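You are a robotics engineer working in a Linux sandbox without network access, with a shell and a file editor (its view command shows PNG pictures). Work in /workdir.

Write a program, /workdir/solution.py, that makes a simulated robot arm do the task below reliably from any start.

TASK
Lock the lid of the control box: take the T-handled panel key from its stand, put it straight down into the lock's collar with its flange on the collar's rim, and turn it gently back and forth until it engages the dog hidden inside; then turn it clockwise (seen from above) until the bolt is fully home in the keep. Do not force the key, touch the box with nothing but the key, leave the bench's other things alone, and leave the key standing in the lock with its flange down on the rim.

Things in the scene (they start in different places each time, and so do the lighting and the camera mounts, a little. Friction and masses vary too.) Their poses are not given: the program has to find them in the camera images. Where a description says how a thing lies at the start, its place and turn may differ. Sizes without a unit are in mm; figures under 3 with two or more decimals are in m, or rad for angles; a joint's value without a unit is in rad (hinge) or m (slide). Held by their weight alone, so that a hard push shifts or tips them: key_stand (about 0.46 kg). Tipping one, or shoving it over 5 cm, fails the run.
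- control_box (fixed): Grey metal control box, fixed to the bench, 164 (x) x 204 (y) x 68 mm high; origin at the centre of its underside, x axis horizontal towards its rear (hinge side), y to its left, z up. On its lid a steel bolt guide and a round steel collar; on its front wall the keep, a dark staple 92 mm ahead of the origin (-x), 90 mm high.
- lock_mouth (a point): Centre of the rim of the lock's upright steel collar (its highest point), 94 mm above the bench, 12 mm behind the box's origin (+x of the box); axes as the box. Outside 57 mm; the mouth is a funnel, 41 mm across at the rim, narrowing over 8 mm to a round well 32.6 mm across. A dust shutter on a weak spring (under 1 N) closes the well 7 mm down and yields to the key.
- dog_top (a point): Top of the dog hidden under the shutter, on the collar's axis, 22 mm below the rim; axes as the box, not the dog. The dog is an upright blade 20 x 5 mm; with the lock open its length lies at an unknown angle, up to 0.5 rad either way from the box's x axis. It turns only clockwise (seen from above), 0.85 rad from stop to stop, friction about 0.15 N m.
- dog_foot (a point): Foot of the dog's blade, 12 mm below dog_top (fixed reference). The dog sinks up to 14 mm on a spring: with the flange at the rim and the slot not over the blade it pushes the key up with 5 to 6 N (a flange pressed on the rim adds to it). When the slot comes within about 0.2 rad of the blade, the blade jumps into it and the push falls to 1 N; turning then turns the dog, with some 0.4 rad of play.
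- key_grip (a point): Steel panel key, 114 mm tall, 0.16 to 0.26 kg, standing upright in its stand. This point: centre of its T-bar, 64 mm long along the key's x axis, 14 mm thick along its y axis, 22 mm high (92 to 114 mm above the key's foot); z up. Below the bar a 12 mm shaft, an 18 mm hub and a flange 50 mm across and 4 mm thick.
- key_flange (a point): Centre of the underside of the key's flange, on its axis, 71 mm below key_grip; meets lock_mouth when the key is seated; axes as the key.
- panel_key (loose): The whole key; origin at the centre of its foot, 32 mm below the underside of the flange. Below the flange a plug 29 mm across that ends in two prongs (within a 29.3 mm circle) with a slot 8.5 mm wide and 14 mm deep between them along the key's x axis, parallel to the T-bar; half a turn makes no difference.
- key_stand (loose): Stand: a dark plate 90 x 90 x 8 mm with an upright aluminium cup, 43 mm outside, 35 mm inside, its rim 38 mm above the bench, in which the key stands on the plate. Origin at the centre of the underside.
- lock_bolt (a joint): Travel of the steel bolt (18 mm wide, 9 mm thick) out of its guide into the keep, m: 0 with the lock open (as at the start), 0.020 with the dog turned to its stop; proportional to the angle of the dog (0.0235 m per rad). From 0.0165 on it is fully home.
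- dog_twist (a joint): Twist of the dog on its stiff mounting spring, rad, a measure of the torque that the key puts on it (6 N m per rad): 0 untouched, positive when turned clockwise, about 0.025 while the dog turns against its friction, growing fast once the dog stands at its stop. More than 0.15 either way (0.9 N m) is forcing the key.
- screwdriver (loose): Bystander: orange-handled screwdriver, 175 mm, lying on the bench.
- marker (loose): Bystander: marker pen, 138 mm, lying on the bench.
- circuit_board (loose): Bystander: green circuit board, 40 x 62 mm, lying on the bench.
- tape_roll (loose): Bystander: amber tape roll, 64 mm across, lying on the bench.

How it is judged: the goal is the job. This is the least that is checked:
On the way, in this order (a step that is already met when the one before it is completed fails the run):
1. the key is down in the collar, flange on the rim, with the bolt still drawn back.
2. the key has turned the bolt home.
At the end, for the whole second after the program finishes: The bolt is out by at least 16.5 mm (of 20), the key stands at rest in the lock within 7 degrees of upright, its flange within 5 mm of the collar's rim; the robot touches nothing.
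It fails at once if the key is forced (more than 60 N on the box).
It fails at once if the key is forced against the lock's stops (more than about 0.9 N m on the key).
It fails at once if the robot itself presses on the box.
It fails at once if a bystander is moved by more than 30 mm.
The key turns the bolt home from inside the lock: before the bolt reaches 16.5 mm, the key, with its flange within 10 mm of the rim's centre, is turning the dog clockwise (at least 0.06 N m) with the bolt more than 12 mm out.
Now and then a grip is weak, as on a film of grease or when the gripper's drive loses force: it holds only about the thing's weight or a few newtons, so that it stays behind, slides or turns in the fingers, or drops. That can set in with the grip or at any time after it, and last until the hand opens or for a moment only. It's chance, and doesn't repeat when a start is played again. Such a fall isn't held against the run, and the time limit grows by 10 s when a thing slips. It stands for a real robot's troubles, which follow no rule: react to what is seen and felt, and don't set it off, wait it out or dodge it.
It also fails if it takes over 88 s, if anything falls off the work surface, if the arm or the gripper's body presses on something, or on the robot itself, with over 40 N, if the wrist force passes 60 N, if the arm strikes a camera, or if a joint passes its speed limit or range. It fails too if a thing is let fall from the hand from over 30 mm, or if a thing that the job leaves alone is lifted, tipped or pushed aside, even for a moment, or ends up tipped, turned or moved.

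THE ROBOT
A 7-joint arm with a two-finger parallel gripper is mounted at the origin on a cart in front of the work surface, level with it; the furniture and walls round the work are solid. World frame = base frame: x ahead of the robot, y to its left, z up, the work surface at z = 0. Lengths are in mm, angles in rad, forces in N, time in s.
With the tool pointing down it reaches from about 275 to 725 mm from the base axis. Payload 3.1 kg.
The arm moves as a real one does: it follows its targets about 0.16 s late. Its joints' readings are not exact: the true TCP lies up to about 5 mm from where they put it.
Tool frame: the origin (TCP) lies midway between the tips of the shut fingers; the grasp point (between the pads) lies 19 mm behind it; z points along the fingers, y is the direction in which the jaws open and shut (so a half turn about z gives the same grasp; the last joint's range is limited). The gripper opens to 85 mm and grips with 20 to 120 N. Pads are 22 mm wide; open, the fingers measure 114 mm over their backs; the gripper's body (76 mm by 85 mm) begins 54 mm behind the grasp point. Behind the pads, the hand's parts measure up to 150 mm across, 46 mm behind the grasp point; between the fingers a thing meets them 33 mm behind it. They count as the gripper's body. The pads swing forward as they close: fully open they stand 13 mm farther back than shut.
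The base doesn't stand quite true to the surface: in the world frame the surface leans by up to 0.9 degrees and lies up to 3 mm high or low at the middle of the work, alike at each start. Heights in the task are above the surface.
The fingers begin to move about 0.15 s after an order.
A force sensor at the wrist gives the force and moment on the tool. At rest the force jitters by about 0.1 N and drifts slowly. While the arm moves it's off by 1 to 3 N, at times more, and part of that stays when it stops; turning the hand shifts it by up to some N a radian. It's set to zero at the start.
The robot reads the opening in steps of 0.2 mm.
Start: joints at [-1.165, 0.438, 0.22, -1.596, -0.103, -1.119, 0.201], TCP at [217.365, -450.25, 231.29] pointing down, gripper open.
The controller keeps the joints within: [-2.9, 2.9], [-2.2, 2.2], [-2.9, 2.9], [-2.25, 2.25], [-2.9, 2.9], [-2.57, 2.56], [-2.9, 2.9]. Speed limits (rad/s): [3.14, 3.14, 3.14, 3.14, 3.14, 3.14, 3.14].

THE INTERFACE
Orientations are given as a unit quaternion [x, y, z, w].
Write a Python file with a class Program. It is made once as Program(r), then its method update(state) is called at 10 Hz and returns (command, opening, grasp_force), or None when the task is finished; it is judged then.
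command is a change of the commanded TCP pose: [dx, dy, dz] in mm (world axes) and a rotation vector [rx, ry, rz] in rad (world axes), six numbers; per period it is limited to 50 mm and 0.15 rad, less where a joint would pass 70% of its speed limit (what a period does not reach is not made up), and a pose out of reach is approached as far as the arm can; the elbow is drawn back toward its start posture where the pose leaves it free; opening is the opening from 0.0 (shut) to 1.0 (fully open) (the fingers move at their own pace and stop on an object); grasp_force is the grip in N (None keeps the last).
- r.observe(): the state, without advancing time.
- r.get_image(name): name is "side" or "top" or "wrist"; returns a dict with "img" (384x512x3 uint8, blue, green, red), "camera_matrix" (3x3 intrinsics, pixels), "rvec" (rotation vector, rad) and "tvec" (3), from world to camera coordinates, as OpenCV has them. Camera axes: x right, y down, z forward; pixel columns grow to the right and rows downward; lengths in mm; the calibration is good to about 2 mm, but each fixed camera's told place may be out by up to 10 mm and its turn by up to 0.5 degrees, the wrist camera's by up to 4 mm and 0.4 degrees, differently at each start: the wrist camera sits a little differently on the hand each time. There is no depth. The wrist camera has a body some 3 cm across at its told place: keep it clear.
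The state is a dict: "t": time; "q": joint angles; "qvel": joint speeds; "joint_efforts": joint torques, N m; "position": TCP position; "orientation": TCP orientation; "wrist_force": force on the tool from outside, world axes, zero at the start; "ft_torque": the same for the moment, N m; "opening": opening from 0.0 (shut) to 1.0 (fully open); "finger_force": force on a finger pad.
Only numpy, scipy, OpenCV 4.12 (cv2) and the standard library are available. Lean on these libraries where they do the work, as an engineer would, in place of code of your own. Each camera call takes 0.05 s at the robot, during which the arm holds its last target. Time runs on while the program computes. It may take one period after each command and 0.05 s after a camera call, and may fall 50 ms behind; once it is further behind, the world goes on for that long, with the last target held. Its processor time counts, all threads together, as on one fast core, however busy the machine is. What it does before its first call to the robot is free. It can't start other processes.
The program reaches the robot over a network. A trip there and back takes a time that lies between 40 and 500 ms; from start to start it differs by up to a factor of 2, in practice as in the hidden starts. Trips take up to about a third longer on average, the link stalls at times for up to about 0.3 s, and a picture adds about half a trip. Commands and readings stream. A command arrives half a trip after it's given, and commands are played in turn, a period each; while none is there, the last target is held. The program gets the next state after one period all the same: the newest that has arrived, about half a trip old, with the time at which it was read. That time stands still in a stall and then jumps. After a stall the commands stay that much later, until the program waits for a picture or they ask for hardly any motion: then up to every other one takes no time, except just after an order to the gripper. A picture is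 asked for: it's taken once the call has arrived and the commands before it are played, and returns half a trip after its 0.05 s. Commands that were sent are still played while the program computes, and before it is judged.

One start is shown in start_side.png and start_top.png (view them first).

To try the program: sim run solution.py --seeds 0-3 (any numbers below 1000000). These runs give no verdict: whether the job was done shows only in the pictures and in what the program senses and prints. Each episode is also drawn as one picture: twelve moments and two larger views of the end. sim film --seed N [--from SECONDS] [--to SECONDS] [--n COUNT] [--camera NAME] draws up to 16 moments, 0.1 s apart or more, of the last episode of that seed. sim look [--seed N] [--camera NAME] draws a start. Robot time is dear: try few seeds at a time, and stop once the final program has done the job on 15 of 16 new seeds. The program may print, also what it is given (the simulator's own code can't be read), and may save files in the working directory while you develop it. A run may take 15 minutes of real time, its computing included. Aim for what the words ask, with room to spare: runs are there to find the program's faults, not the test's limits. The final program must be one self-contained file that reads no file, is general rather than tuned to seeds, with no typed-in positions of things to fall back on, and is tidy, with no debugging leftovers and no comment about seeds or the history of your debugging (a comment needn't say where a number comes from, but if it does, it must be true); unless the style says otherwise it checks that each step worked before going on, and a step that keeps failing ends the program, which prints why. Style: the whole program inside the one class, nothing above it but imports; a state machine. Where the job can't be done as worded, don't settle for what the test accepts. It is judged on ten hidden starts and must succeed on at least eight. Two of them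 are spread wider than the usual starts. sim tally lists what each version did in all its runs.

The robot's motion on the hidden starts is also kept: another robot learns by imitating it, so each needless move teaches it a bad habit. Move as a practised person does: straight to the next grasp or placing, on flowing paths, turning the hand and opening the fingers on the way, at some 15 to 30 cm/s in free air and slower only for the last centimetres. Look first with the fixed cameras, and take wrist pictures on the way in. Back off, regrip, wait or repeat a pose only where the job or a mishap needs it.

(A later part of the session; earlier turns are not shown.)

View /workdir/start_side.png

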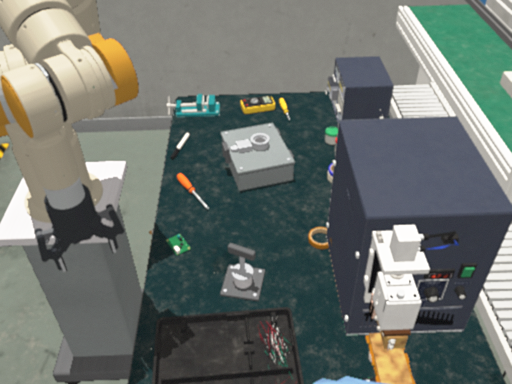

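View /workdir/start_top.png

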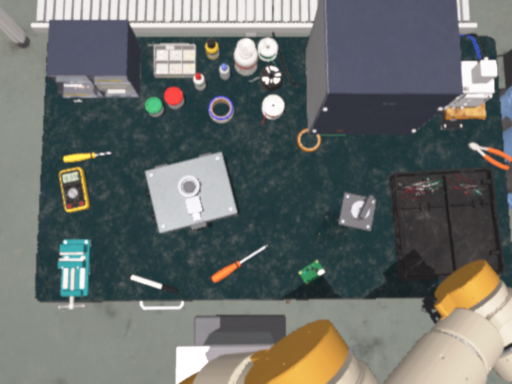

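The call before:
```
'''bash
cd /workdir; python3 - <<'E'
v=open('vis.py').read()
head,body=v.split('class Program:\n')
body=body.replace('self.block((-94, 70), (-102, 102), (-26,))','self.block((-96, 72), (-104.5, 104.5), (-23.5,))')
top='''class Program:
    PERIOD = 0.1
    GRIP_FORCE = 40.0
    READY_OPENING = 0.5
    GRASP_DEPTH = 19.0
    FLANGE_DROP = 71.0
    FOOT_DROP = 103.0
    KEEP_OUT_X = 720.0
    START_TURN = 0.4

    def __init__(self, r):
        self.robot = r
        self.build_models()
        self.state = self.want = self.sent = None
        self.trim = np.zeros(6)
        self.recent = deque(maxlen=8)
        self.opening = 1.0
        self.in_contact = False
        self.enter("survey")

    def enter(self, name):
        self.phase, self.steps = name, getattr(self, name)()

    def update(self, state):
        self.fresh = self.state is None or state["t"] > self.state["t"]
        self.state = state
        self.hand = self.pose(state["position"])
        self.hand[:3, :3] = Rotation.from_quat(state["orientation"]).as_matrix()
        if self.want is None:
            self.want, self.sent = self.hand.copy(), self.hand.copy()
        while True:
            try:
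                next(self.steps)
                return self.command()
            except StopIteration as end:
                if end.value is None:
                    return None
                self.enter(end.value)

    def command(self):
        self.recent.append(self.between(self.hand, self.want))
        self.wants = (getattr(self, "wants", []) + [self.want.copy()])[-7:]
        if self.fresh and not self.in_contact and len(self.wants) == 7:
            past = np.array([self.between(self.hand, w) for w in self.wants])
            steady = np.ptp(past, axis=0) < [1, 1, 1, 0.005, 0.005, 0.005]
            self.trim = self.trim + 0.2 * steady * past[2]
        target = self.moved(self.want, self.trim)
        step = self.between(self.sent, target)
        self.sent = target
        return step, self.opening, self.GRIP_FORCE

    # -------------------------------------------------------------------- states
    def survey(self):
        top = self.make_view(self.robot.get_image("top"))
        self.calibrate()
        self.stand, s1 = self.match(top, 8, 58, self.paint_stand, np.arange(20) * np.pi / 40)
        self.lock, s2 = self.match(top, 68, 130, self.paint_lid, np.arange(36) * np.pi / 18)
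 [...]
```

View /workdir/pics/a.png

```text
seed 0: ran (28.73 s, 0.1 s of it while the program computed)
  peaks (forces smoothed over 0.04 s; joint_speed as a share of its limit): {'wrist_N': 47.0, 'joint_speed': 0.21}
  printed:
    id 33444
    survey 0.8979341983795166 0.9360105991363525 [ 450.449 -156.862    0.   ] [636.729  41.954  94.001] 0.05066637796910135 -0.39269908169872414
    0.0 approach | key 0.9166666666666666 0.7459016393442623 [ 444.61  -160.651   -2.33 ] [ 444.095 -162.125  109.628] -0.55125470130994
    2.6 grasp | held [  0.634  -0.782 -15.165] 0.15512880562060888
    4.7 carry | in hand 0.7397260273972602 [ 0.088  0.8    0.206  0.007 -0.018  0.002]
    lock 1.0 [630.572  37.187  92.907] 0.05646837318390818
    6.9 insert | seat gap 25.306800404812677
    10.0 turn | 
seed 0 drawn, picture: /workdir/pics/film_11_0.png
1 run
 2.52 approach [430.62 -180.86 177.38   0.00] e [-19.83 -24.00  10.38] -0.058 F [ -3.64  -0.60  -0.39] T [ -0.00   0.10   0.01] o 1.001 0 
 2.62 grasp    [438.40 -172.57 174.74   0.00] e [-11.31 -15.10  11.37] -0.018 F [ -3.17  -0.37  -0.35] T [  0.01   0.09   0.03] o 1.001 0 
 2.99 grasp    [450.52 -157.80 170.83   0.00] e [  2.28   0.89  14.72] 0.054 F [ -3.59  -0.73  -0.27] T [ -0.02   0.13   0.03] o 1.001 0 
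 3.09 grasp    [450.34 -158.21 170.83   0.00] e [  4.15   2.18  26.22] 0.105 F [ -3.23  -0.11  -0.13] T [ -0.02   0.12   0.03] o 1.001 0 
 3.17 grasp    [449.70 -158.59 170.37   0.00] e [  4.99   3.03  39.02] 0.139 F [ -3.30  -0.57  -0.35] T [ -0.00   0.09   0.02] o 1.001 0 
 3.29 grasp    [450.27 -160.18 167.40   0.00] e [  6.16   1.93  49.69] 0.134 F [ -3.38  -0.52   0.16] T [ -0.02   0.12   0.03] o 0.844 0 
 3.39 grasp    [451.22 -161.94 161.36   0.00] e [  7.12   0.19  54.75] 0.101 F [ -3.33  -0.79   1.08] T [ -0.01   0.07   0.01] o 0.676 0 
 3.49 grasp    [448.80 -163.29 150.42   0.00] e [  4.70  -1.17  52.05] 0.060 F [ -3.18   0.36  -0.44] T [  0.00   0.13   0.02] o 0.509 0 
 3.58 grasp    [447.25 -163.89 138.64   0.00] e [  3.15  -1.77  45.72] 0.029 F [ -3.10  -0.60   0.00] T [ -0.00   0.11   0.01] o 0.499 0 
 3.69 grasp    [446.02 -163.55 124.22   0.00] e [  1.93  -1.42  33.59] 0.007 F [ -3.23  -0.65  -0.26] T [  0.01   0.13   0.03] o 0.499 0 
 3.78 grasp    [445.62 -163.68 113.67   0.00] e [  1.52  -1.56  23.04] 0.002 F [ -2.75  -0.88   0.26] T [ -0.00   0.09   0.00] o 0.499 0 
 3.87 grasp    [444.92 -163.53 105.87   0.00] e [  0.83  -1.41  15.24] 0.000 F [ -2.59  -0.13  -0.78] T [  0.01   0.12   0.03] o 0.499 0 
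 3.99 grasp    [444.19 -163.50  98.23   0.00] e [  0.09  -1.37   7.60] -0.001 F [ -3.11   0.53  -0.09] T [  0.02   0.12   0.03] o 0.499 0 
 4.09 grasp    [444.05 -163.72  95.59   0.00] e [ -0.04  -1.60   4.96] -0.001 F [ -2.94   0.08  -0.42] T [ -0.00   0.11   0.02] o 0.499 0 
 4.19 grasp    [444.09 -164.16  95.19   0.00] e [ -0.00  -2.04   4.56] -0.000 F [ -2.94  -0.27  -0.08] T [  0.01   0.09   0.03] o 0.499 0 
 4.29 grasp    [443.97 -164.08  95.18   0.00] e [ -0.13  -1.96   4.55] 0.001 F [ -2.95  -0.08  -0.24] T [ -0.00   0.08   0.01] o 0.499 0 
 4.38 grasp    [443.55 -163.31  94.88   0.00] e [ -0.55  -1.18   4.25] 0.000 F [ -3.17  -0.17  -0.55] T [  0.00   0.11   0.01] o 0.373 0 
 4.49 grasp    [443.17 -162.60  94.57   0.00] e [ -0.92  -0.47   3.94] 0.000 F [ -2.18   1.77   0.17] T [  0.30  -0.02   0.00] o 0.184 1 
 4.58 grasp    [443.08 -162.44  94.54   0.00] e [ -1.01  -0.31   3.91] 0.000 F [ -2.69  -0.75   5.75] T [ -0.13   0.13   0.02] o 0.155 42 
 4.69 carry    [-192.63 -204.08 -55.37  -0.60] e [ -0.95  -0.35  -1.16] 0.000 F [ -3.98  -0.21  21.09] T [  0.10   0.32   0.01] o 0.155 44 
 4.78 carry    [-192.55 -204.15 -55.43  -0.60] e [ -0.85  -0.43 -11.23] 0.000 F [ -4.69   0.69  33.23] T [  0.35   0.56   0.01] o 0.155 46 
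 4.89 carry    [-192.36 -204.30 -55.50  -0.60] e [ -0.66  -0.60 -26.29] 0.001 F [ -5.69   1.87  46.46] T [  0.69   0.89   0.02] o 0.155 48 
 4.98 carry    [-192.24 -204.29 -55.47  -0.60] e [ -0.54  -0.58 -46.26] 0.000 F [ -6.81   1.29  42.09] T [  0.49   1.21   0.03] o 0.155 47 
 5.09 carry    [-192.98 -203.49 -55.26  -0.60] e [ -2.18  -0.43 -70.96] -0.005 F [ -1.29  -3.56   2.68] T [ -0.60  -0.26   0.02] o 0.155 42 
 5.19 carry    [-196.36 -201.64 -49.25  -0.60] e [-12.26  -3.84 -87.27] -0.040 F [ -3.34  -1.70  -4.18] T [ -0.01  -0.02   0.01] o 0.155 41 
 5.29 carry    [-195.28 -201.30 -33.89  -0.60] e [-24.11 -14.05 -85.45] -0.105 F [ -2.58  -1.00  -3.66] T [ -0.02   0.11   0.02] o 0.155 41 
 5.39 carry    [-194.00 -200.00 -14.38  -0.60] e [-38.14 -25.19 -70.95] -0.182 F [ -3.61   0.66  -4.24] T [  0.01   0.11   0.01] o 0.155 41 
 5.49 carry    [-191.79 -199.26   8.69  -0.59] e [-51.60 -37.23 -48.30] -0.254 F [ -3.86  -1.69  -1.51] T [ -0.08   0.16   0.01] o 0.155 41 
 5.56 carry    [-187.73 -196.82  23.70  -0.57] e [-63.19 -47.58 -33.30] -0.317 F [ -3.83  -0.71  -0.48] T [ -0.07   0.23   0.02] o 0.155 41 
 5.68 carry    [-174.65 -187.70  43.83  -0.51] e [-65.68 -51.22 -13.18] -0.339 F [ -3.22  -0.50  -0.11] T [ -0.09   0.19   0.02] o 0.155 41 
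 5.78 carry    [-160.76 -176.27  51.94  -0.44] e [-67.40 -52.61  -5.06] -0.349 F [ -3.77  -2.16  -1.88] T [  0.00   0.21   0.03] o 0.155 41 
 5.89 carry    [-143.59 -162.90  56.68  -0.35] e [-65.80 -52.10  -0.33] -0.344 F [ -4.04  -2.19  -1.20] T [ -0.02   0.16   0.03] o 0.155 41 
 5.99 carry    [-128.70 -150.13  56.77  -0.27] e [-66.57 -52.14  -0.24] -0.344 F [ -3.07  -0.10  -2.00] T [ -0.01   0.18   0.03] o 0.155 41 
 6.09 carry    [-113.32 -137.36  56.51  -0.19] e [-65.40 -51.01  -0.49] -0.337 F [ -4.02  -0.73  -2.65] T [ -0.05   0.17   0.03] o 0.155 41 
 6.19 carry    [-97.69 -124.54  56.40  -0.11] e [-62.14 -48.33  -0.60] -0.319 F [ -5.21  -2.59  -2.20] T [ -0.06   0.17   0.05] o 0.155 41 
 6.29 carry    [-82.02 -111.75  56.25  -0.03] e [-57.01 -44.19  -0.75] -0.292 F [ -6.43  -3.30  -1.71] T [ -0.04   0.18   0.05] o 0.155 41 
 6.37 carry    [-70.33 -102.16  56.11   0.04] e [-54.03 -41.74  -0.90] -0.277 F [ -5.73  -2.72  -2.77] T [ -0.04   0.18   0.04] o 0.155 41 
 6.49 carry    [-52.27 -87.23  55.86   0.13] e [-42.87 -32.49  -1.15] -0.219 F [ -6.46  -2.29  -3.82] T [ -0.05   0.17   0.04] o 0.155 41 
 6.58 carry    [-40.68 -77.69  55.72   0.19] e [-36.39 -27.16  -1.28] -0.185 F [ -6.18  -3.32  -2.76] T [ -0.06   0.17   0.05] o 0.155 41 
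 6.69 carry    [-28.92 -68.02  55.66   0.25] e [-27.99 -20.28  -1.35] -0.142 F [ -3.68  -2.74  -2.02] T [ -0.09   0.14   0.06] o 0.155 41 
 6.78 carry    [-21.33 -61.77  55.64   0.29] e [-21.77 -15.17  -1.36] -0.109 F [ -5.83  -3.47  -2.82] T [ -0.09   0.16   0.07] o 0.155 41 
 6.89 insert   [ -6.28 -50.77  56.65   0.33] e [-12.47 -13.14  -0.56] -0.065 F [ -5.58  -3.56  -1.50] T [ -0.08   0.20   0.06] o 0.155 41 
 7.26 insert   [  6.71 -41.00  59.53   0.39] e [  2.12 -13.22   3.67] -0.006 F [ -5.78  -3.33  -2.79] T [ -0.09   0.18   0.06] o 0.155 41 
 7.36 insert   [  6.95 -41.28  59.83   0.39] e [  4.17 -25.21   5.60] -0.007 F [ -5.55  -4.03  -2.70] T [ -0.15   0.19   0.04] o 0.155 41 
 7.45 insert   [  6.91 -39.85  59.79   0.39] e [  5.83 -34.77   7.77] -0.007 F [ -5.47  -3.86  -2.73] T [ -0.15   0.17   0.05] o 0.155 41 
 7.56 insert   [  7.55 -34.42  58.78   0.39] e [  7.31 -34.27  13.29] -0.006 F [ -4.39  -4.15  -1.79] T [ -0.20   0.08   0.06] o 0.155 41 
 7.65 insert   [  4.68 -25.81  55.02   0.39] e [  4.45 -25.85  15.27] -0.005 F [ -6.71  -4.49  -3.68] T [ -0.16   0.26   0.06] o 0.155 41 
 7.75 insert   [  2.89 -14.66  54.36   0.40] e [  2.75 -14.70  17.37] -0.002 F [ -6.50  -3.57  -2.27] T [ -0.14   0.20   0.05] o 0.155 41 
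 7.85 insert   [  1.96  -3.93  53.16   0.40] e [  1.94  -3.95  16.16] 0.002 F [ -5.30  -2.81  -1.53] T [ -0.02   0.22   0.05] o 0.155 41 
 7.96 insert   [  0.72   1.15  48.35   0.40] e [  0.75   1.14  11.35] 0.003 F [ -6.52  -3.02  -3.68] T [ -0.04   0.30   0.07] o 0.155 41 
 8.05 insert   [  1.45   0.84  46.86   0.40] e [  1.56   0.81   9.86] 0.001 F [ -5.61  -3.33  -2.26] T [ -0.13   0.21   0.06] o 0.155 41 
 8.14 insert   [  1.27   0.43  43.47   0.40] e [  1.36   0.42   6.47] -0.002 F [ -6.24  -3.97  -2.69] T [ -0.14   0.24   0.06] o 0.155 41 
 8.25 insert   [  0.42   0.46  40.67   0.40] e [  0.46   0.46   5.67] -0.003 F [  0.25  -0.62   0.34] T [ -0.02  -0.01  -0.00] o 0.155 41 
 8.34 insert   [ -0.51   0.76  39.33   0.40] e [ -0.51   0.76   6.33] -0.002 F [ -0.11  -0.34   1.01] T [ -0.02  -0.01  -0.01] o 0.155 41 
 8.46 insert   [ -1.27   1.16  38.31   0.40] e [ -1.30   1.17   7.31] -0.001 F [ -0.13   0.06   0.11] T [ -0.01   0.01   0.01] o 0.155 41 
 8.54 insert   [ -0.44   1.24  38.62   0.40] e [ -0.45   1.26   9.62] -0.001 F [  0.62   0.04   0.51] T [  0.00  -0.05   0.02] o 0.155 41 
 8.66 insert   [ -0.77   0.86  37.30   0.40] e [ -0.80   0.87  10.30] -0.001 F [ -0.13  -0.84  -0.23] T [ -0.02   0.01   0.00] o 0.155 41 
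 8.76 insert   [ -0.45   1.09  35.27   0.40] e [ -0.48   1.11  10.27] -0.001 F [  0.87   0.26   0.14] T [ -0.00  -0.01   0.00] o 0.155 41 
 8.86 insert   [ -0.19   1.18  33.41   0.40] e [ -0.21   1.20  10.41] -0.001 F [  0.04  -0.10  -0.35] T [ -0.02  -0.01  -0.01] o 0.155 41 
 8.96 insert   [  0.15   1.19  31.66   0.40] e [  0.14   1.22  10.66] -0.001 F [  0.16  -0.53   0.23] T [ -0.03  -0.02  -0.01] o 0.155 41 
 9.06 insert   [  0.51   1.21  29.91   0.40] e [  0.51   1.24  10.91] -0.001 F [ -0.38  -0.37   0.19] T [ -0.02  -0.00   0.01] o 0.155 41 
 9.16 insert   [  0.88   1.23  28.16   0.40] e [  0.90   1.26  11.16] -0.002 F [  0.37  -0.04   0.32] T [ -0.02   0.00   0.00] o 0.155 41 
 9.24 insert   [  1.19   1.22  26.72   0.40] e [  1.21   1.25  11.72] -0.002 F [ -0.00  -0.10   0.38] T [ -0.01   0.01   0.00] o 0.155 41 
 9.36 insert   [  1.62   1.02  25.31   0.40] e [  1.66   1.05   8.81] -0.002 F [ -1.29   0.27  10.50] T [  0.19   0.39   0.03] o 0.155 43 
 9.45 insert   [  0.84   0.89  22.36   0.40] e [  0.86   0.91   5.86] -0.002 F [  0.00  -1.02   0.45] T [ -0.27   0.02   0.00] o 0.155 41 
 9.56 insert   [  0.12   0.92  19.48   0.40] e [  0.11   0.94   2.98] -0.001 F [  0.42  -1.00   0.66] T [ -0.31   0.04  -0.00] o 0.155 41 
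 9.66 insert   [ -0.14   0.99  17.96   0.40] e [ -0.17   1.01   1.46] -0.001 F [  0.42  -1.56   0.52] T [ -0.29  -0.01  -0.02] o 0.155 41 
 9.76 insert   [ -0.58   1.14  17.99   0.40] e [ -0.61   1.15   1.49] -0.001 F [  0.33  -1.55   0.73] T [ -0.32  -0.03  -0.00] o 0.155 41 
 9.86 insert   [ -1.04   1.20  17.83   0.40] e [ -1.08   1.21   1.33] -0.000 F [  0.50  -1.31   0.43] T [ -0.30  -0.18  -0.01] o 0.155 41 
 9.96 turn     [ -1.22   1.21  17.95   0.40] e [ -1.25   1.21   1.45] 0.040 F [  1.14  -1.52   0.39] T [ -0.33  -0.30  -0.01] o 0.155 41 
10.06 turn     [ -0.83   1.24  18.24   0.40] e [ -0.84   1.22   1.74] 0.080 F [  0.11  -0.90   0.82] T [ -0.31   0.11   0.01] o 0.155 41 
10.14 turn     [ -0.57   1.20  18.26   0.40] e [ -0.57   1.18   1.76] 0.119 F [ -0.46  -1.07   0.49] T [ -0.33   0.16  -0.01] o 0.155 41 
10.26 turn     [ -0.28   1.10  18.44   0.39] e [ -0.26   1.06   1.94] 0.150 F [ -0.92  -1.13   0.32] T [ -0.35   0.16  -0.00] o 0.155 41 
10.34 turn     [ -0.12   1.05  18.59   0.37] e [ -0.09   1.00   2.09] 0.166 F [ -0.41  -1.44   0.25] T [ -0.37   0.19  -0.01] o 0.155 41 
10.46 turn     [  0.05   1.10  18.68   0.32] e [  0.08   1.04   2.18] 0.164 F [ -0.27  -0.94   0.28] T [ -0.41   0.19  -0.02] o 0.155 41 
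10.56 turn     [  0.05   1.19  18.62   0.28] e [  0.08   1.13   2.12] 0.165 F [ -0.40  -1.05   0.76] T [ -0.42   0.20  -0.01] o 0.155 41 
10.66 turn     [  0.15   1.24  18.60   0.25] e [  0.18   1.18   2.10] 0.165 F [  0.33  -1.74   0.93] T [ -0.47   0.22  -0.02] o 0.155 41 
10.74 turn     [  0.26   1.30  18.58   0.21] e [  0.30   1.23   2.08] 0.172 F [ -0.14  -1.38   0.91] T [ -0.47   0.24  -0.02] o 0.155 41 
10.86 turn     [  0.45   1.39  18.56   0.17] e [  0.49   1.32   2.06] 0.166 F [ -0.60  -1.02   0.60] T [ -0.47   0.23  -0.02] o 0.155 41 
10.96 turn     [  0.66   1.46  18.55   0.13] e [  0.70   1.39   2.05] 0.166 F [  0.31  -0.57  -0.02] T [ -0.47   0.25  -0.02] o 0.155 41 
11.05 turn     [  0.86   1.53  18.55   0.09] e [  0.91   1.46   2.05] 0.169 F [  0.50  -0.37   0.43] T [ -0.49   0.25  -0.02] o 0.155 41 
11.16 turn     [  0.93   1.65  18.53   0.05] e [  0.98   1.57   2.03] 0.166 F [ -0.66   0.37   0.04] T [ -0.34   0.17  -0.02] o 0.155 41 
11.24 turn     [  0.94   1.81  18.53   0.01] e [  0.99   1.73   2.03] 0.172 F [  0.03   0.50   0.23] T [ -0.35   0.18  -0.01] o 0.155 41 
11.33 turn     [  0.99   1.95  18.53  -0.02] e [  1.03   1.86   2.03] 0.176 F [ -0.40   0.51   0.22] T [ -0.22   0.19  -0.03] o 0.155 41 
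11.46 turn     [  0.78   2.19  18.42  -0.07] e [  0.81   2.10   1.92] 0.166 F [  0.42   0.87   0.13] T [ -0.13   0.32  -0.02] o 0.155 41 
11.56 turn     [  0.69   2.24  18.35  -0.11] e [  0.72   2.15   1.85] 0.166 F [ -0.43   1.22   0.80] T [ -0.11   0.36  -0.03] o 0.155 41 
11.66 turn     [  0.64   2.23  18.33  -0.15] e [  0.66   2.13   1.83] 0.166 F [  0.02   1.04   1.11] T [ -0.13   0.36  -0.02] o 0.155 41 
11.76 turn     [  0.64   2.21  18.31  -0.19] e [  0.65   2.11   1.81] 0.166 F [  0.09   1.15   0.87] T [ -0.14   0.38  -0.02] o 0.155 41 
11.86 turn     [  0.60   2.23  18.29  -0.23] e [  0.61   2.14   1.79] 0.141 F [ -0.22   1.42   0.77] T [ -0.16   0.39  -0.02] o 0.155 41 
11.95 turn     [  0.61   2.26  18.27  -0.27] e [  0.62   2.17   1.77] 0.119 F [  1.23   1.45   0.11] T [ -0.13   0.37  -0.05] o 0.155 41 
12.06 turn     [  0.62   2.29  18.26  -0.31] e [  0.62   2.22   1.76] 0.091 F [  0.54   2.32   0.09] T [ -0.12   0.37  -0.04] o 0.155 41 
12.15 turn     [  0.64   2.32  18.25  -0.34] e [  0.64   2.24   1.75] 0.075 F [  1.12   1.93   0.43] T [ -0.11   0.34  -0.05] o 0.155 41 
12.25 turn     [  0.56   2.29  18.38  -0.37] e [  0.56   2.22   1.88] 0.067 F [  1.34   3.02   0.48] T [  0.00   0.16  -0.04] o 0.155 41 
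12.35 turn     [  0.53   2.15  18.65  -0.39] e [  0.52   2.08   2.15] 0.064 F [  1.96   3.14   0.46] T [  0.08   0.03  -0.04] o 0.155 41 
12.44 turn     [  0.42   2.12  18.79  -0.40] e [  0.41   2.05   2.29] 0.064 F [  1.68   3.49   0.67] T [  0.12  -0.06  -0.04] o 0.155 41 
12.55 turn     [  0.24   2.02  18.93  -0.42] e [  0.22   1.95   2.43] 0.062 F [  2.44   3.40   0.91] T [  0.15  -0.11  -0.04] o 0.155 41 
12.65 turn     [  0.03   1.92  19.00  -0.43] e [  0.01   1.85   2.51] 0.061 F [  2.55   3.34   0.81] T [  0.14  -0.10  -0.03] o 0.155 41 
12.74 turn     [ -0.21   1.85  18.62  -0.45] e [ -0.25   1.78   2.12] 0.062 F [  2.52   3.06   0.75] T [  0.17  -0.14  -0.05] o 0.155 41 
12.86 turn     [ -0.40   1.62  18.49  -0.47] e [ -0.45   1.55   1.99] 0.059 F [  2.39   3.30   0.22] T [  0.16  -0.09  -0.04] o 0.155 41 
12.96 turn     [ -0.23   0.96  18.73  -0.48] e [ -0.27   0.87   2.23] 0.059 F [  2.86   2.94   0.98] T [  0.15  -0.12  -0.02] o 0.155 41 
13.03 turn     [ -0.21   0.76  18.82  -0.49] e [ -0.25   0.65   2.32] 0.063 F [  2.79   3.09   0.65] T [  0.15  -0.11  -0.04] o 0.155 41 
13.16 turn     [ -0.19   0.35  18.90  -0.51] e [ -0.23   0.23   2.40] 0.059 F [  2.89   3.21   0.74] T [  0.16  -0.11  -0.04] o 0.155 41 
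13.26 turn     [ -0.12   0.54  18.89  -0.53] e [ -0.17   0.42   2.39] 0.059 F [  2.75   3.19   0.41] T [  0.10  -0.10  -0.05] o 0.155 41 
< truncated lines 117-146 >
...  1.72  18.82  -0.97] e [ -0.10   1.59   2.32] 0.062 F [  4.87   3.61   0.56] T [  0.17  -0.18  -0.06] o 0.155 41 
16.36 turn     [  0.00   1.77  18.82  -0.99] e [ -0.10   1.64   2.32] 0.061 F [  4.83   3.61   0.58] T [  0.18  -0.17  -0.06] o 0.155 41 
16.40 turn     [ -0.01   1.80  18.82  -0.99] e [ -0.11   1.66   2.32] 0.070 F [  4.14   3.48   0.60] T [  0.18  -0.18  -0.07] o 0.155 41 
16.56 turn     [ -0.02   1.87  18.80  -1.02] e [ -0.12   1.74   2.30] 0.061 F [  4.85   3.70   0.30] T [  0.17  -0.19  -0.05] o 0.155 41 
16.64 turn     [  0.00   1.91  18.81  -1.03] e [ -0.10   1.78   2.32] 0.066 F [  4.93   4.16   0.61] T [  0.18  -0.19  -0.05] o 0.155 41 
16.76 turn     [ -0.02   1.99  18.81  -1.04] e [ -0.12   1.85   2.31] 0.066 F [  4.84   4.26   0.38] T [  0.17  -0.19  -0.05] o 0.155 41 
16.86 turn     [ -0.02   2.03  18.81  -1.06] e [ -0.13   1.89   2.31] 0.066 F [  5.37   3.69   0.53] T [  0.17  -0.19  -0.06] o 0.155 41 
16.96 turn     [ -0.01   2.09  18.82  -1.07] e [ -0.12   1.95   2.32] 0.067 F [  5.13   3.39   0.25] T [  0.16  -0.20  -0.06] o 0.155 41 
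17.06 turn     [ -0.01   2.16  18.81  -1.09] e [ -0.13   2.02   2.31] 0.067 F [  5.50   3.63   0.88] T [  0.16  -0.21  -0.07] o 0.155 41 
17.16 turn     [ -0.01   2.23  18.82  -1.10] e [ -0.12   2.09   2.32] 0.067 F [  5.13   4.01   0.88] T [  0.18  -0.19  -0.06] o 0.155 41 
17.23 turn     [ -0.02   2.27  18.80  -1.11] e [ -0.14   2.13   2.30] 0.071 F [  5.40   3.35   0.65] T [  0.17  -0.20  -0.06] o 0.155 41 
17.34 turn     [  0.03   1.86  18.81  -1.13] e [ -0.09   1.72   2.31] 0.069 F [  5.62   3.53   0.10] T [  0.17  -0.24  -0.06] o 0.155 41 
17.45 turn     [  0.05   1.38  18.83  -1.15] e [ -0.07   1.24   2.33] 0.067 F [  5.32   3.43   0.33] T [  0.18  -0.22  -0.06] o 0.155 41 
17.56 turn     [  0.04   1.33  18.82  -1.16] e [ -0.08   1.19   2.32] 0.066 F [  5.22   3.61  -0.34] T [  0.17  -0.22  -0.07] o 0.155 41 
17.66 turn     [  0.05   1.32  18.83  -1.18] e [ -0.07   1.18   2.33] 0.066 F [  5.24   3.95   0.08] T [  0.16  -0.21  -0.06] o 0.155 41 
17.75 turn     [  0.05   1.30  18.83  -1.19] e [ -0.07   1.16   2.33] 0.067 F [  5.42   3.86   0.17] T [  0.19  -0.21  -0.06] o 0.155 41 
17.86 turn     [  0.05   1.32  18.83  -1.21] e [ -0.08   1.18   2.33] 0.066 F [  5.87   4.33   0.05] T [  0.19  -0.23  -0.07] o 0.155 41 
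17.96 turn     [  0.05   1.30  18.81  -1.22] e [ -0.08   1.17   2.31] 0.066 F [  5.82   4.10   0.59] T [  0.17  -0.23  -0.07] o 0.155 41 
18.04 turn     [  0.07   1.32  18.82  -1.24] e [ -0.07   1.18   2.32] 0.068 F [  6.13   3.78   0.67] T [  0.17  -0.26  -0.05] o 0.155 41 
18.16 turn     [  0.05   1.31  18.81  -1.25] e [ -0.09   1.17   2.31] 0.066 F [  6.09   3.68   0.34] T [  0.19  -0.26  -0.07] o 0.155 41 
18.23 turn     [  0.05   1.32  18.82  -1.27] e [ -0.09   1.18   2.31] 0.069 F [  5.85   3.09   0.24] T [  0.17  -0.24  -0.06] o 0.155 41 
18.34 turn     [  0.06   1.31  18.82  -1.28] e [ -0.08   1.17   2.32] 0.068 F [  6.23   3.24   0.49] T [  0.16  -0.25  -0.07] o 0.155 41 
18.38 turn     [  0.07   1.31  18.82  -1.29] e [ -0.09   1.17   2.32] 0.078 F [  6.27   3.71   0.82] T [  0.18  -0.24  -0.08] o 0.155 41 
18.56 turn     [  0.07   1.32  18.81  -1.31] e [ -0.09   1.18   2.31] 0.066 F [  5.83   3.54   1.06] T [  0.16  -0.26  -0.07] o 0.155 41 
18.63 turn     [  0.08   1.31  18.83  -1.33] e [ -0.09   1.17   2.33] 0.069 F [  6.37   3.73   0.00] T [  0.18  -0.25  -0.06] o 0.155 41 
18.73 turn     [  0.08   1.31  18.83  -1.34] e [ -0.09   1.17   2.32] 0.071 F [  6.22   3.77   0.37] T [  0.17  -0.24  -0.06] o 0.155 41 
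18.85 turn     [  0.09   1.32  18.81  -1.36] e [ -0.10   1.18   2.31] 0.067 F [  6.43   3.70   0.32] T [  0.17  -0.27  -0.06] o 0.155 41 
18.95 turn     [  0.08   1.31  18.82  -1.37] e [ -0.12   1.18   2.32] 0.067 F [  6.91   3.60   0.10] T [  0.18  -0.27  -0.07] o 0.155 41 
19.06 turn     [  0.10   1.33  18.81  -1.39] e [ -0.12   1.19   2.31] 0.066 F [  6.72   3.14   0.61] T [  0.16  -0.29  -0.06] o 0.155 41 
19.15 turn     [  0.14   1.33  18.83  -1.40] e [ -0.10   1.19   2.33] 0.067 F [  7.05   3.25   0.48] T [  0.18  -0.32  -0.06] o 0.155 41 
19.26 turn     [  0.17   1.35  18.84  -1.42] e [ -0.09   1.21   2.34] 0.066 F [  6.60   3.75   0.29] T [  0.21  -0.33  -0.06] o 0.155 41 
19.36 turn     [  0.18   1.36  18.84  -1.43] e [ -0.08   1.23   2.34] 0.066 F [  6.56   3.28  -0.52] T [  0.19  -0.34  -0.07] o 0.155 41 
19.46 turn     [  0.21   1.35  18.83  -1.45] e [ -0.08   1.22   2.33] 0.066 F [  6.98   3.68   0.39] T [  0.22  -0.38  -0.06] o 0.155 41 
19.55 turn     [  0.23   1.38  18.82  -1.46] e [ -0.09   1.24   2.32] 0.067 F [  7.46   3.55   0.06] T [  0.24  -0.40  -0.06] o 0.155 41 
19.65 turn     [  0.24   1.37  18.83  -1.48] e [ -0.11   1.24   2.33] 0.067 F [  7.62   4.02   0.72] T [  0.27  -0.42  -0.05] o 0.155 41 
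19.74 turn     [  0.27   1.35  18.84  -1.49] e [ -0.11   1.22   2.34] 0.068 F [  7.30   3.58   0.72] T [  0.26  -0.46  -0.06] o 0.155 41 
19.85 turn     [  0.29   1.38  18.85  -1.51] e [ -0.12   1.25   2.35] 0.067 F [  7.48   3.40   0.18] T [  0.26  -0.47  -0.05] o 0.155 41 
19.96 turn     [  0.31   1.37  18.84  -1.52] e [ -0.15   1.24   2.34] 0.066 F [  7.85   3.56   0.89] T [  0.27  -0.48  -0.05] o 0.155 41 
20.05 turn     [  0.34   1.36  18.84  -1.54] e [ -0.15   1.23   2.34] 0.067 F [  7.75   3.51   0.18] T [  0.28  -0.50  -0.06] o 0.155 41 
20.16 turn     [  0.35   1.36  18.83  -1.55] e [ -0.18   1.23   2.33] 0.066 F [  8.28   3.48   0.58] T [  0.28  -0.53  -0.06] o 0.155 41 
20.26 turn     [  0.37   1.35  18.82  -1.57] e [ -0.22   1.22   2.32] 0.066 F [  8.35   3.62   0.51] T [  0.29  -0.55  -0.07] o 0.155 41 
20.35 turn     [  0.41   1.34  18.84  -1.58] e [ -0.22   1.21   2.33] 0.067 F [  8.14   3.41   0.34] T [  0.29  -0.54  -0.06] o 0.155 41 
20.43 turn     [  0.43   1.33  18.82  -1.60] e [ -0.26   1.20   2.31] 0.069 F [  8.53   3.31   0.44] T [  0.28  -0.55  -0.07] o 0.155 41 
20.56 turn     [  0.47   1.32  18.83  -1.61] e [ -0.27   1.19   2.32] 0.066 F [  8.72   3.34   0.26] T [  0.29  -0.56  -0.05] o 0.155 41 
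20.64 turn     [  0.49   1.32  18.82  -1.63] e [ -0.31   1.20   2.32] 0.068 F [  8.83   2.89   0.15] T [  0.27  -0.56  -0.06] o 0.155 41 
20.73 turn     [  0.52   1.30  18.81  -1.64] e [ -0.33   1.17   2.31] 0.069 F [  8.29   3.65   0.12] T [  0.29  -0.54  -0.05] o 0.155 41 
20.86 turn     [  0.56   1.28  18.81  -1.66] e [ -0.34   1.15   2.31] 0.066 F [  8.57   2.93   0.74] T [  0.25  -0.54  -0.06] o 0.155 41 
20.94 turn     [  0.60   1.28  18.81  -1.67] e [ -0.35   1.16   2.31] 0.068 F [  8.06   2.74   0.29] T [  0.25  -0.49  -0.04] o 0.155 41 
21.02 turn     [  0.61   1.28  18.79  -1.68] e [ -0.38   1.15   2.29] 0.071 F [  8.14   3.37   0.49] T [  0.25  -0.49  -0.06] o 0.155 41 
21.16 turn     [  0.68   1.26  18.79  -1.70] e [ -0.36   1.13   2.29] 0.066 F [  8.48   2.85   0.50] T [  0.23  -0.47  -0.04] o 0.155 41 
21.26 turn     [  0.73   1.25  18.80  -1.72] e [ -0.37   1.12   2.30] 0.065 F [  8.67   2.77   0.67] T [  0.21  -0.43  -0.06] o 0.155 41 
21.36 turn     [  0.76   1.24  18.78  -1.73] e [ -0.38   1.11   2.28] 0.065 F [  8.18   3.01   1.00] T [  0.18  -0.41  -0.04] o 0.155 41 
21.46 turn     [  0.79   1.23  18.79  -1.75] e [ -0.40   1.11   2.28] 0.065 F [  8.10   3.20   0.19] T [  0.17  -0.39  -0.05] o 0.155 41 
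21.56 turn     [  0.84   1.23  18.78  -1.76] e [ -0.39   1.11   2.28] 0.065 F [  8.07   2.93   0.19] T [  0.16  -0.38  -0.05] o 0.155 41 
21.64 turn     [  0.90   1.25  18.80  -1.78] e [ -0.38   1.13   2.30] 0.068 F [  8.27   2.98   0.04] T [  0.16  -0.36  -0.07] o 0.155 41 
21.74 turn     [  0.97   1.25  18.80  -1.79] e [ -0.36   1.13   2.30] 0.068 F [  8.23   2.58   0.23] T [  0.14  -0.36  -0.07] o 0.155 41 
21.86 turn     [  1.05   1.27  18.80  -1.81] e [ -0.33   1.15   2.30] 0.066 F [  8.59   2.20   0.69] T [  0.13  -0.35  -0.06] o 0.155 41 
21.93 turn     [  1.09   1.29  18.80  -1.82] e [ -0.33   1.17   2.30] 0.069 F [  8.46   2.47   1.25] T [  0.13  -0.35  -0.06] o 0.155 41 
22.06 turn     [  1.16   1.29  18.82  -1.84] e [ -0.31   1.18   2.31] 0.066 F [  8.30   2.42   0.70] T [  0.14  -0.34  -0.06] o 0.155 41 
22.15 turn     [  1.21   1.31  18.82  -1.85] e [ -0.31   1.19   2.32] 0.067 F [  8.20   2.46   0.09] T [  0.13  -0.35  -0.06] o 0.155 41 
22.15 turn     [  1.21   1.31  18.82  -1.85] e [ -0.31   1.19   2.32] 0.067 F [  8.20   2.46   0.09] T [  0.13  -0.35  -0.06] o 0.155 41 
22.34 turn     [  1.32   1.30  18.83  -1.88] e [ -0.25   1.19   2.32] 0.053 F [  8.75   2.50   0.25] T [  0.13  -0.37  -0.06] o 0.155 41 
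22.46 turn     [  1.38   1.30  18.82  -1.90] e [ -0.24   1.19   2.32] 0.052 F [  8.60   2.62   0.37] T [  0.12  -0.37  -0.06] o 0.155 41 
22.55 turn     [  1.40   1.28  18.82  -1.91] e [ -0.28   1.17   2.31] 0.058 F [  8.52   2.03   0.01] T [  0.12  -0.37  -0.05] o 0.155 41 
22.64 turn     [  1.44   1.32  18.82  -1.92] e [ -0.29   1.21   2.32] 0.065 F [  8.34   1.91   0.36] T [  0.11  -0.35  -0.06] o 0.155 41 
22.76 turn     [  1.65   1.33  18.77  -1.92] e [ -0.13   1.22   2.27] 0.071 F [  8.33   2.08   0.58] T [  0.11  -0.37  -0.06] o 0.155 41 
22.85 turn     [  1.59   1.30  18.77  -1.93] e [ -0.25   1.20   2.27] 0.075 F [  9.13   2.37   0.20] T [  0.12  -0.38  -0.05] o 0.155 41 
22.94 turn     [  1.40   1.22  18.76  -1.95] e [ -0.50   1.12   2.26] 0.078 F [  8.66   2.34   0.65] T [  0.10  -0.40  -0.07] o 0.155 41 
23.06 turn     [  1.52   1.27  19.02  -1.96] e [ -0.42   1.17   2.52] 0.076 F [  8.24   1.31   0.86] T [  0.08  -0.35  -0.06] o 0.155 41 
23.14 turn     [  1.79   1.26  19.23  -1.98] e [ -0.20   1.15   2.72] 0.078 F [  8.82   1.88   0.62] T [  0.08  -0.37  -0.07] o 0.155 41 
23.25 turn     [  1.66   1.28  18.72  -1.99] e [ -0.40   1.18   2.21] 0.077 F [  8.73   1.80   0.45] T [  0.09  -0.38  -0.06] o 0.155 41 
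23.36 turn     [  1.68   1.28  18.67  -2.01] e [ -0.44   1.18   2.17] 0.076 F [  8.94   1.88   0.44] T [  0.11  -0.37  -0.05] o 0.155 41 
23.46 turn     [  1.80   1.27  18.78  -2.02] e [ -0.38   1.17   2.27] 0.076 F [  8.87   1.59   0.79] T [  0.11  -0.37  -0.06] o 0.155 41 
23.56 turn     [  1.87   1.27  18.81  -2.04] e [ -0.38   1.17   2.31] 0.076 F [  9.38   1.59   0.54] T [  0.10  -0.39  -0.05] o 0.155 41 
23.63 turn     [  1.92   1.25  18.82  -2.05] e [ -0.39   1.15   2.32] 0.079 F [  9.15   1.31   0.25] T [  0.09  -0.37  -0.06] o 0.155 41 
23.76 turn     [  1.99   1.22  18.83  -2.07] e [ -0.38   1.13   2.32] 0.076 F [  9.02   1.44   0.50] T [  0.10  -0.38  -0.06] o 0.155 41 
23.86 turn     [  2.06   1.21  18.82  -2.08] e [ -0.38   1.12   2.31] 0.076 F [  9.19   1.34   0.24] T [  0.08  -0.40  -0.06] o 0.155 41 
23.94 turn     [  2.12   1.21  18.83  -2.10] e [ -0.39   1.12   2.33] 0.078 F [  9.73   1.41   0.51] T [  0.11  -0.38  -0.04] o 0.155 41 
24.05 turn     [  2.19   1.21  18.85  -2.11] e [ -0.38   1.12   2.35] 0.077 F [  9.08   1.55  -0.14] T [  0.09  -0.40  -0.05] o 0.155 41 
24.06 turn     [  2.19   1.20  18.84  -2.11] e [ -0.45   1.11   2.34] 0.091 F [  9.05   1.28  -0.29] T [  0.10  -0.40  -0.06] o 0.155 41 
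24.06 turn     [  2.19   1.20  18.84  -2.11] e [ -0.45   1.11   2.34] 0.091 F [  9.05   1.28  -0.29] T [  0.10  -0.40  -0.06] o 0.155 41 
24.35 turn     [  2.39   1.17  18.85  -2.16] e [ -0.31   1.08   2.34] 0.062 F [  9.43   0.83   0.67] T [  0.06  -0.40  -0.06] o 0.155 41 
24.46 turn     [  2.46   1.15  18.84  -2.17] e [ -0.30   1.06   2.34] 0.064 F [  8.93   0.50   0.44] T [  0.06  -0.40  -0.05] o 0.155 41 
24.50 turn     [  2.48   1.14  18.85  -2.18] e [ -0.35   1.05   2.34] 0.074 F [  9.01   0.52   0.35] T [  0.08  -0.39  -0.06] o 0.155 41 
24.66 turn     [  2.58   1.18  18.84  -2.20] e [ -0.31   1.10   2.34] 0.069 F [  9.11   1.40   0.57] T [  0.06  -0.39  -0.06] o 0.155 41 
24.75 turn     [  2.60   1.41  18.78  -2.20] e [ -0.34   1.34   2.28] 0.076 F [  8.64   0.72   0.41] T [  0.04  -0.39  -0.06] o 0.155 41 
24.86 turn     [  2.61   1.67  18.67  -2.21] e [ -0.41   1.62   2.17] 0.080 F [  9.66   0.94   0.37] T [  0.03  -0.42  -0.06] o 0.155 41 
24.93 turn     [  2.54   1.68  18.70  -2.22] e [ -0.42   1.60   2.19] -0.078 F [  9.01   1.14   0.30] T [  0.09  -0.40  -0.05] o 0.155 41 
25.04 turn     [  2.43   1.36  18.73  -2.24] e [ -0.52   1.26   2.23] -0.095 F [  9.39   0.25   0.10] T [  0.06  -0.41  -0.05] o 0.155 41 
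25.14 turn     [  2.71   1.34  19.05  -2.25] e [ -0.24   1.24   2.55] -0.110 F [  9.27   0.17   0.48] T [  0.06  -0.39  -0.06] o 0.155 41 
25.25 turn     [  2.94   1.30  19.07  -2.27] e [  0.01   1.20   2.57] -0.126 F [  9.90  -0.23   0.49] T [  0.05  -0.43  -0.04] o 0.155 41 
25.36 turn     [  2.88   1.32  18.66  -2.28] e [ -0.06   1.21   2.15] -0.135 F [  8.65   0.46   0.17] T [  0.01  -0.34  -0.06] o 0.155 41 
25.44 turn     [  4.55   1.30  18.62  -2.23] e [  1.62   1.20   2.11] -0.083 F [ 10.15   1.05   0.94] T [  0.07  -0.52  -0.05] o 0.155 41 
25.54 turn     [  2.70   1.16  15.50  -2.18] e [ -0.36   1.07  -1.00] -0.033 F [  9.14   0.59  -0.63] T [  0.04  -0.37  -0.05] o 0.155 41 
25.66 turn     [  2.21   0.78  16.04  -2.16] e [ -0.86   0.68  -0.46] -0.011 F [  9.95   1.46   0.09] T [  0.11  -0.67  -0.05] o 0.155 41 
25.75 turn     [  2.42   0.71  17.46  -2.15] e [ -0.62   0.61   0.95] -0.006 F [  8.92   0.91   1.32] T [  0.05  -0.39  -0.06] o 0.155 41 
25.78 turn     [  2.50   0.82  17.80  -2.15] e [ -0.53   0.71   1.30] -0.005 F [  9.30   1.32   0.85] T [  0.05  -0.41  -0.06] o 0.155 41 
25.78 turn     [  2.50   0.82  17.80  -2.15] e [ -0.53   0.71   1.30] -0.005 F [  9.30   1.32   0.85] T [  0.05  -0.41  -0.06] o 0.155 41 
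26.04 turn     [  2.80   1.21  18.68  -2.15] e [ -0.20   1.11   2.18] -0.001 F [  8.96   0.58   2.74] T [  0.03  -0.37  -0.05] o 0.184 0 
26.12 turn     [  3.09   1.12  19.09  -2.15] e [  0.11   1.02  -2.42] -0.001 F [  9.46   0.84   2.85] T [  0.03  -0.39  -0.05] o 0.327 0 
26.25 turn     [  3.00   1.21  19.01  -2.15] e [  0.02   1.11 -12.49] 0.000 F [  9.36   0.91   2.66] T [  0.03  -0.38  -0.06] o 0.499 0 
26.36 turn     [  2.94   1.24  18.89  -2.14] e [ -0.04   1.14 -27.61] 0.000 F [  9.18   0.69   2.50] T [  0.04  -0.39  -0.04] o 0.499 0 
26.46 turn     [  2.93   1.22  18.87  -2.15] e [ -0.05   1.13 -41.42] -0.000 F [  9.03   0.93   2.69] T [  0.04  -0.38  -0.05] o 0.499 0 
26.55 turn     [  2.94   1.25  18.87  -2.15] e [ -0.04   1.16 -52.30] -0.000 F [  9.08   0.52   2.03] T [  0.04  -0.36  -0.05] o 0.499 0 
26.64 turn     [  3.41   1.70  19.93  -2.15] e [  0.45   1.62 -59.30] -0.000 F [  9.63   1.12   1.87] T [  0.03  -0.44  -0.05] o 0.499 0 
26.76 turn     [  0.90   1.66  26.32  -2.14] e [ -2.15   1.56 -58.17] 0.001 F [  8.56   0.15   0.60] T [  0.04  -0.36  -0.06] o 0.499 0 
26.86 turn     [  2.25   1.55  39.68  -2.15] e [ -0.76   1.46 -46.82] -0.002 F [  7.71   1.12   2.17] T [  0.03  -0.39  -0.05] o 0.499 0 
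26.92 turn     [  3.18   1.40  48.64  -2.15] e [  0.22   1.31 -37.86] -0.003 F [  9.38   1.56   2.21] T [  0.03  -0.40  -0.06] o 0.499 0
```

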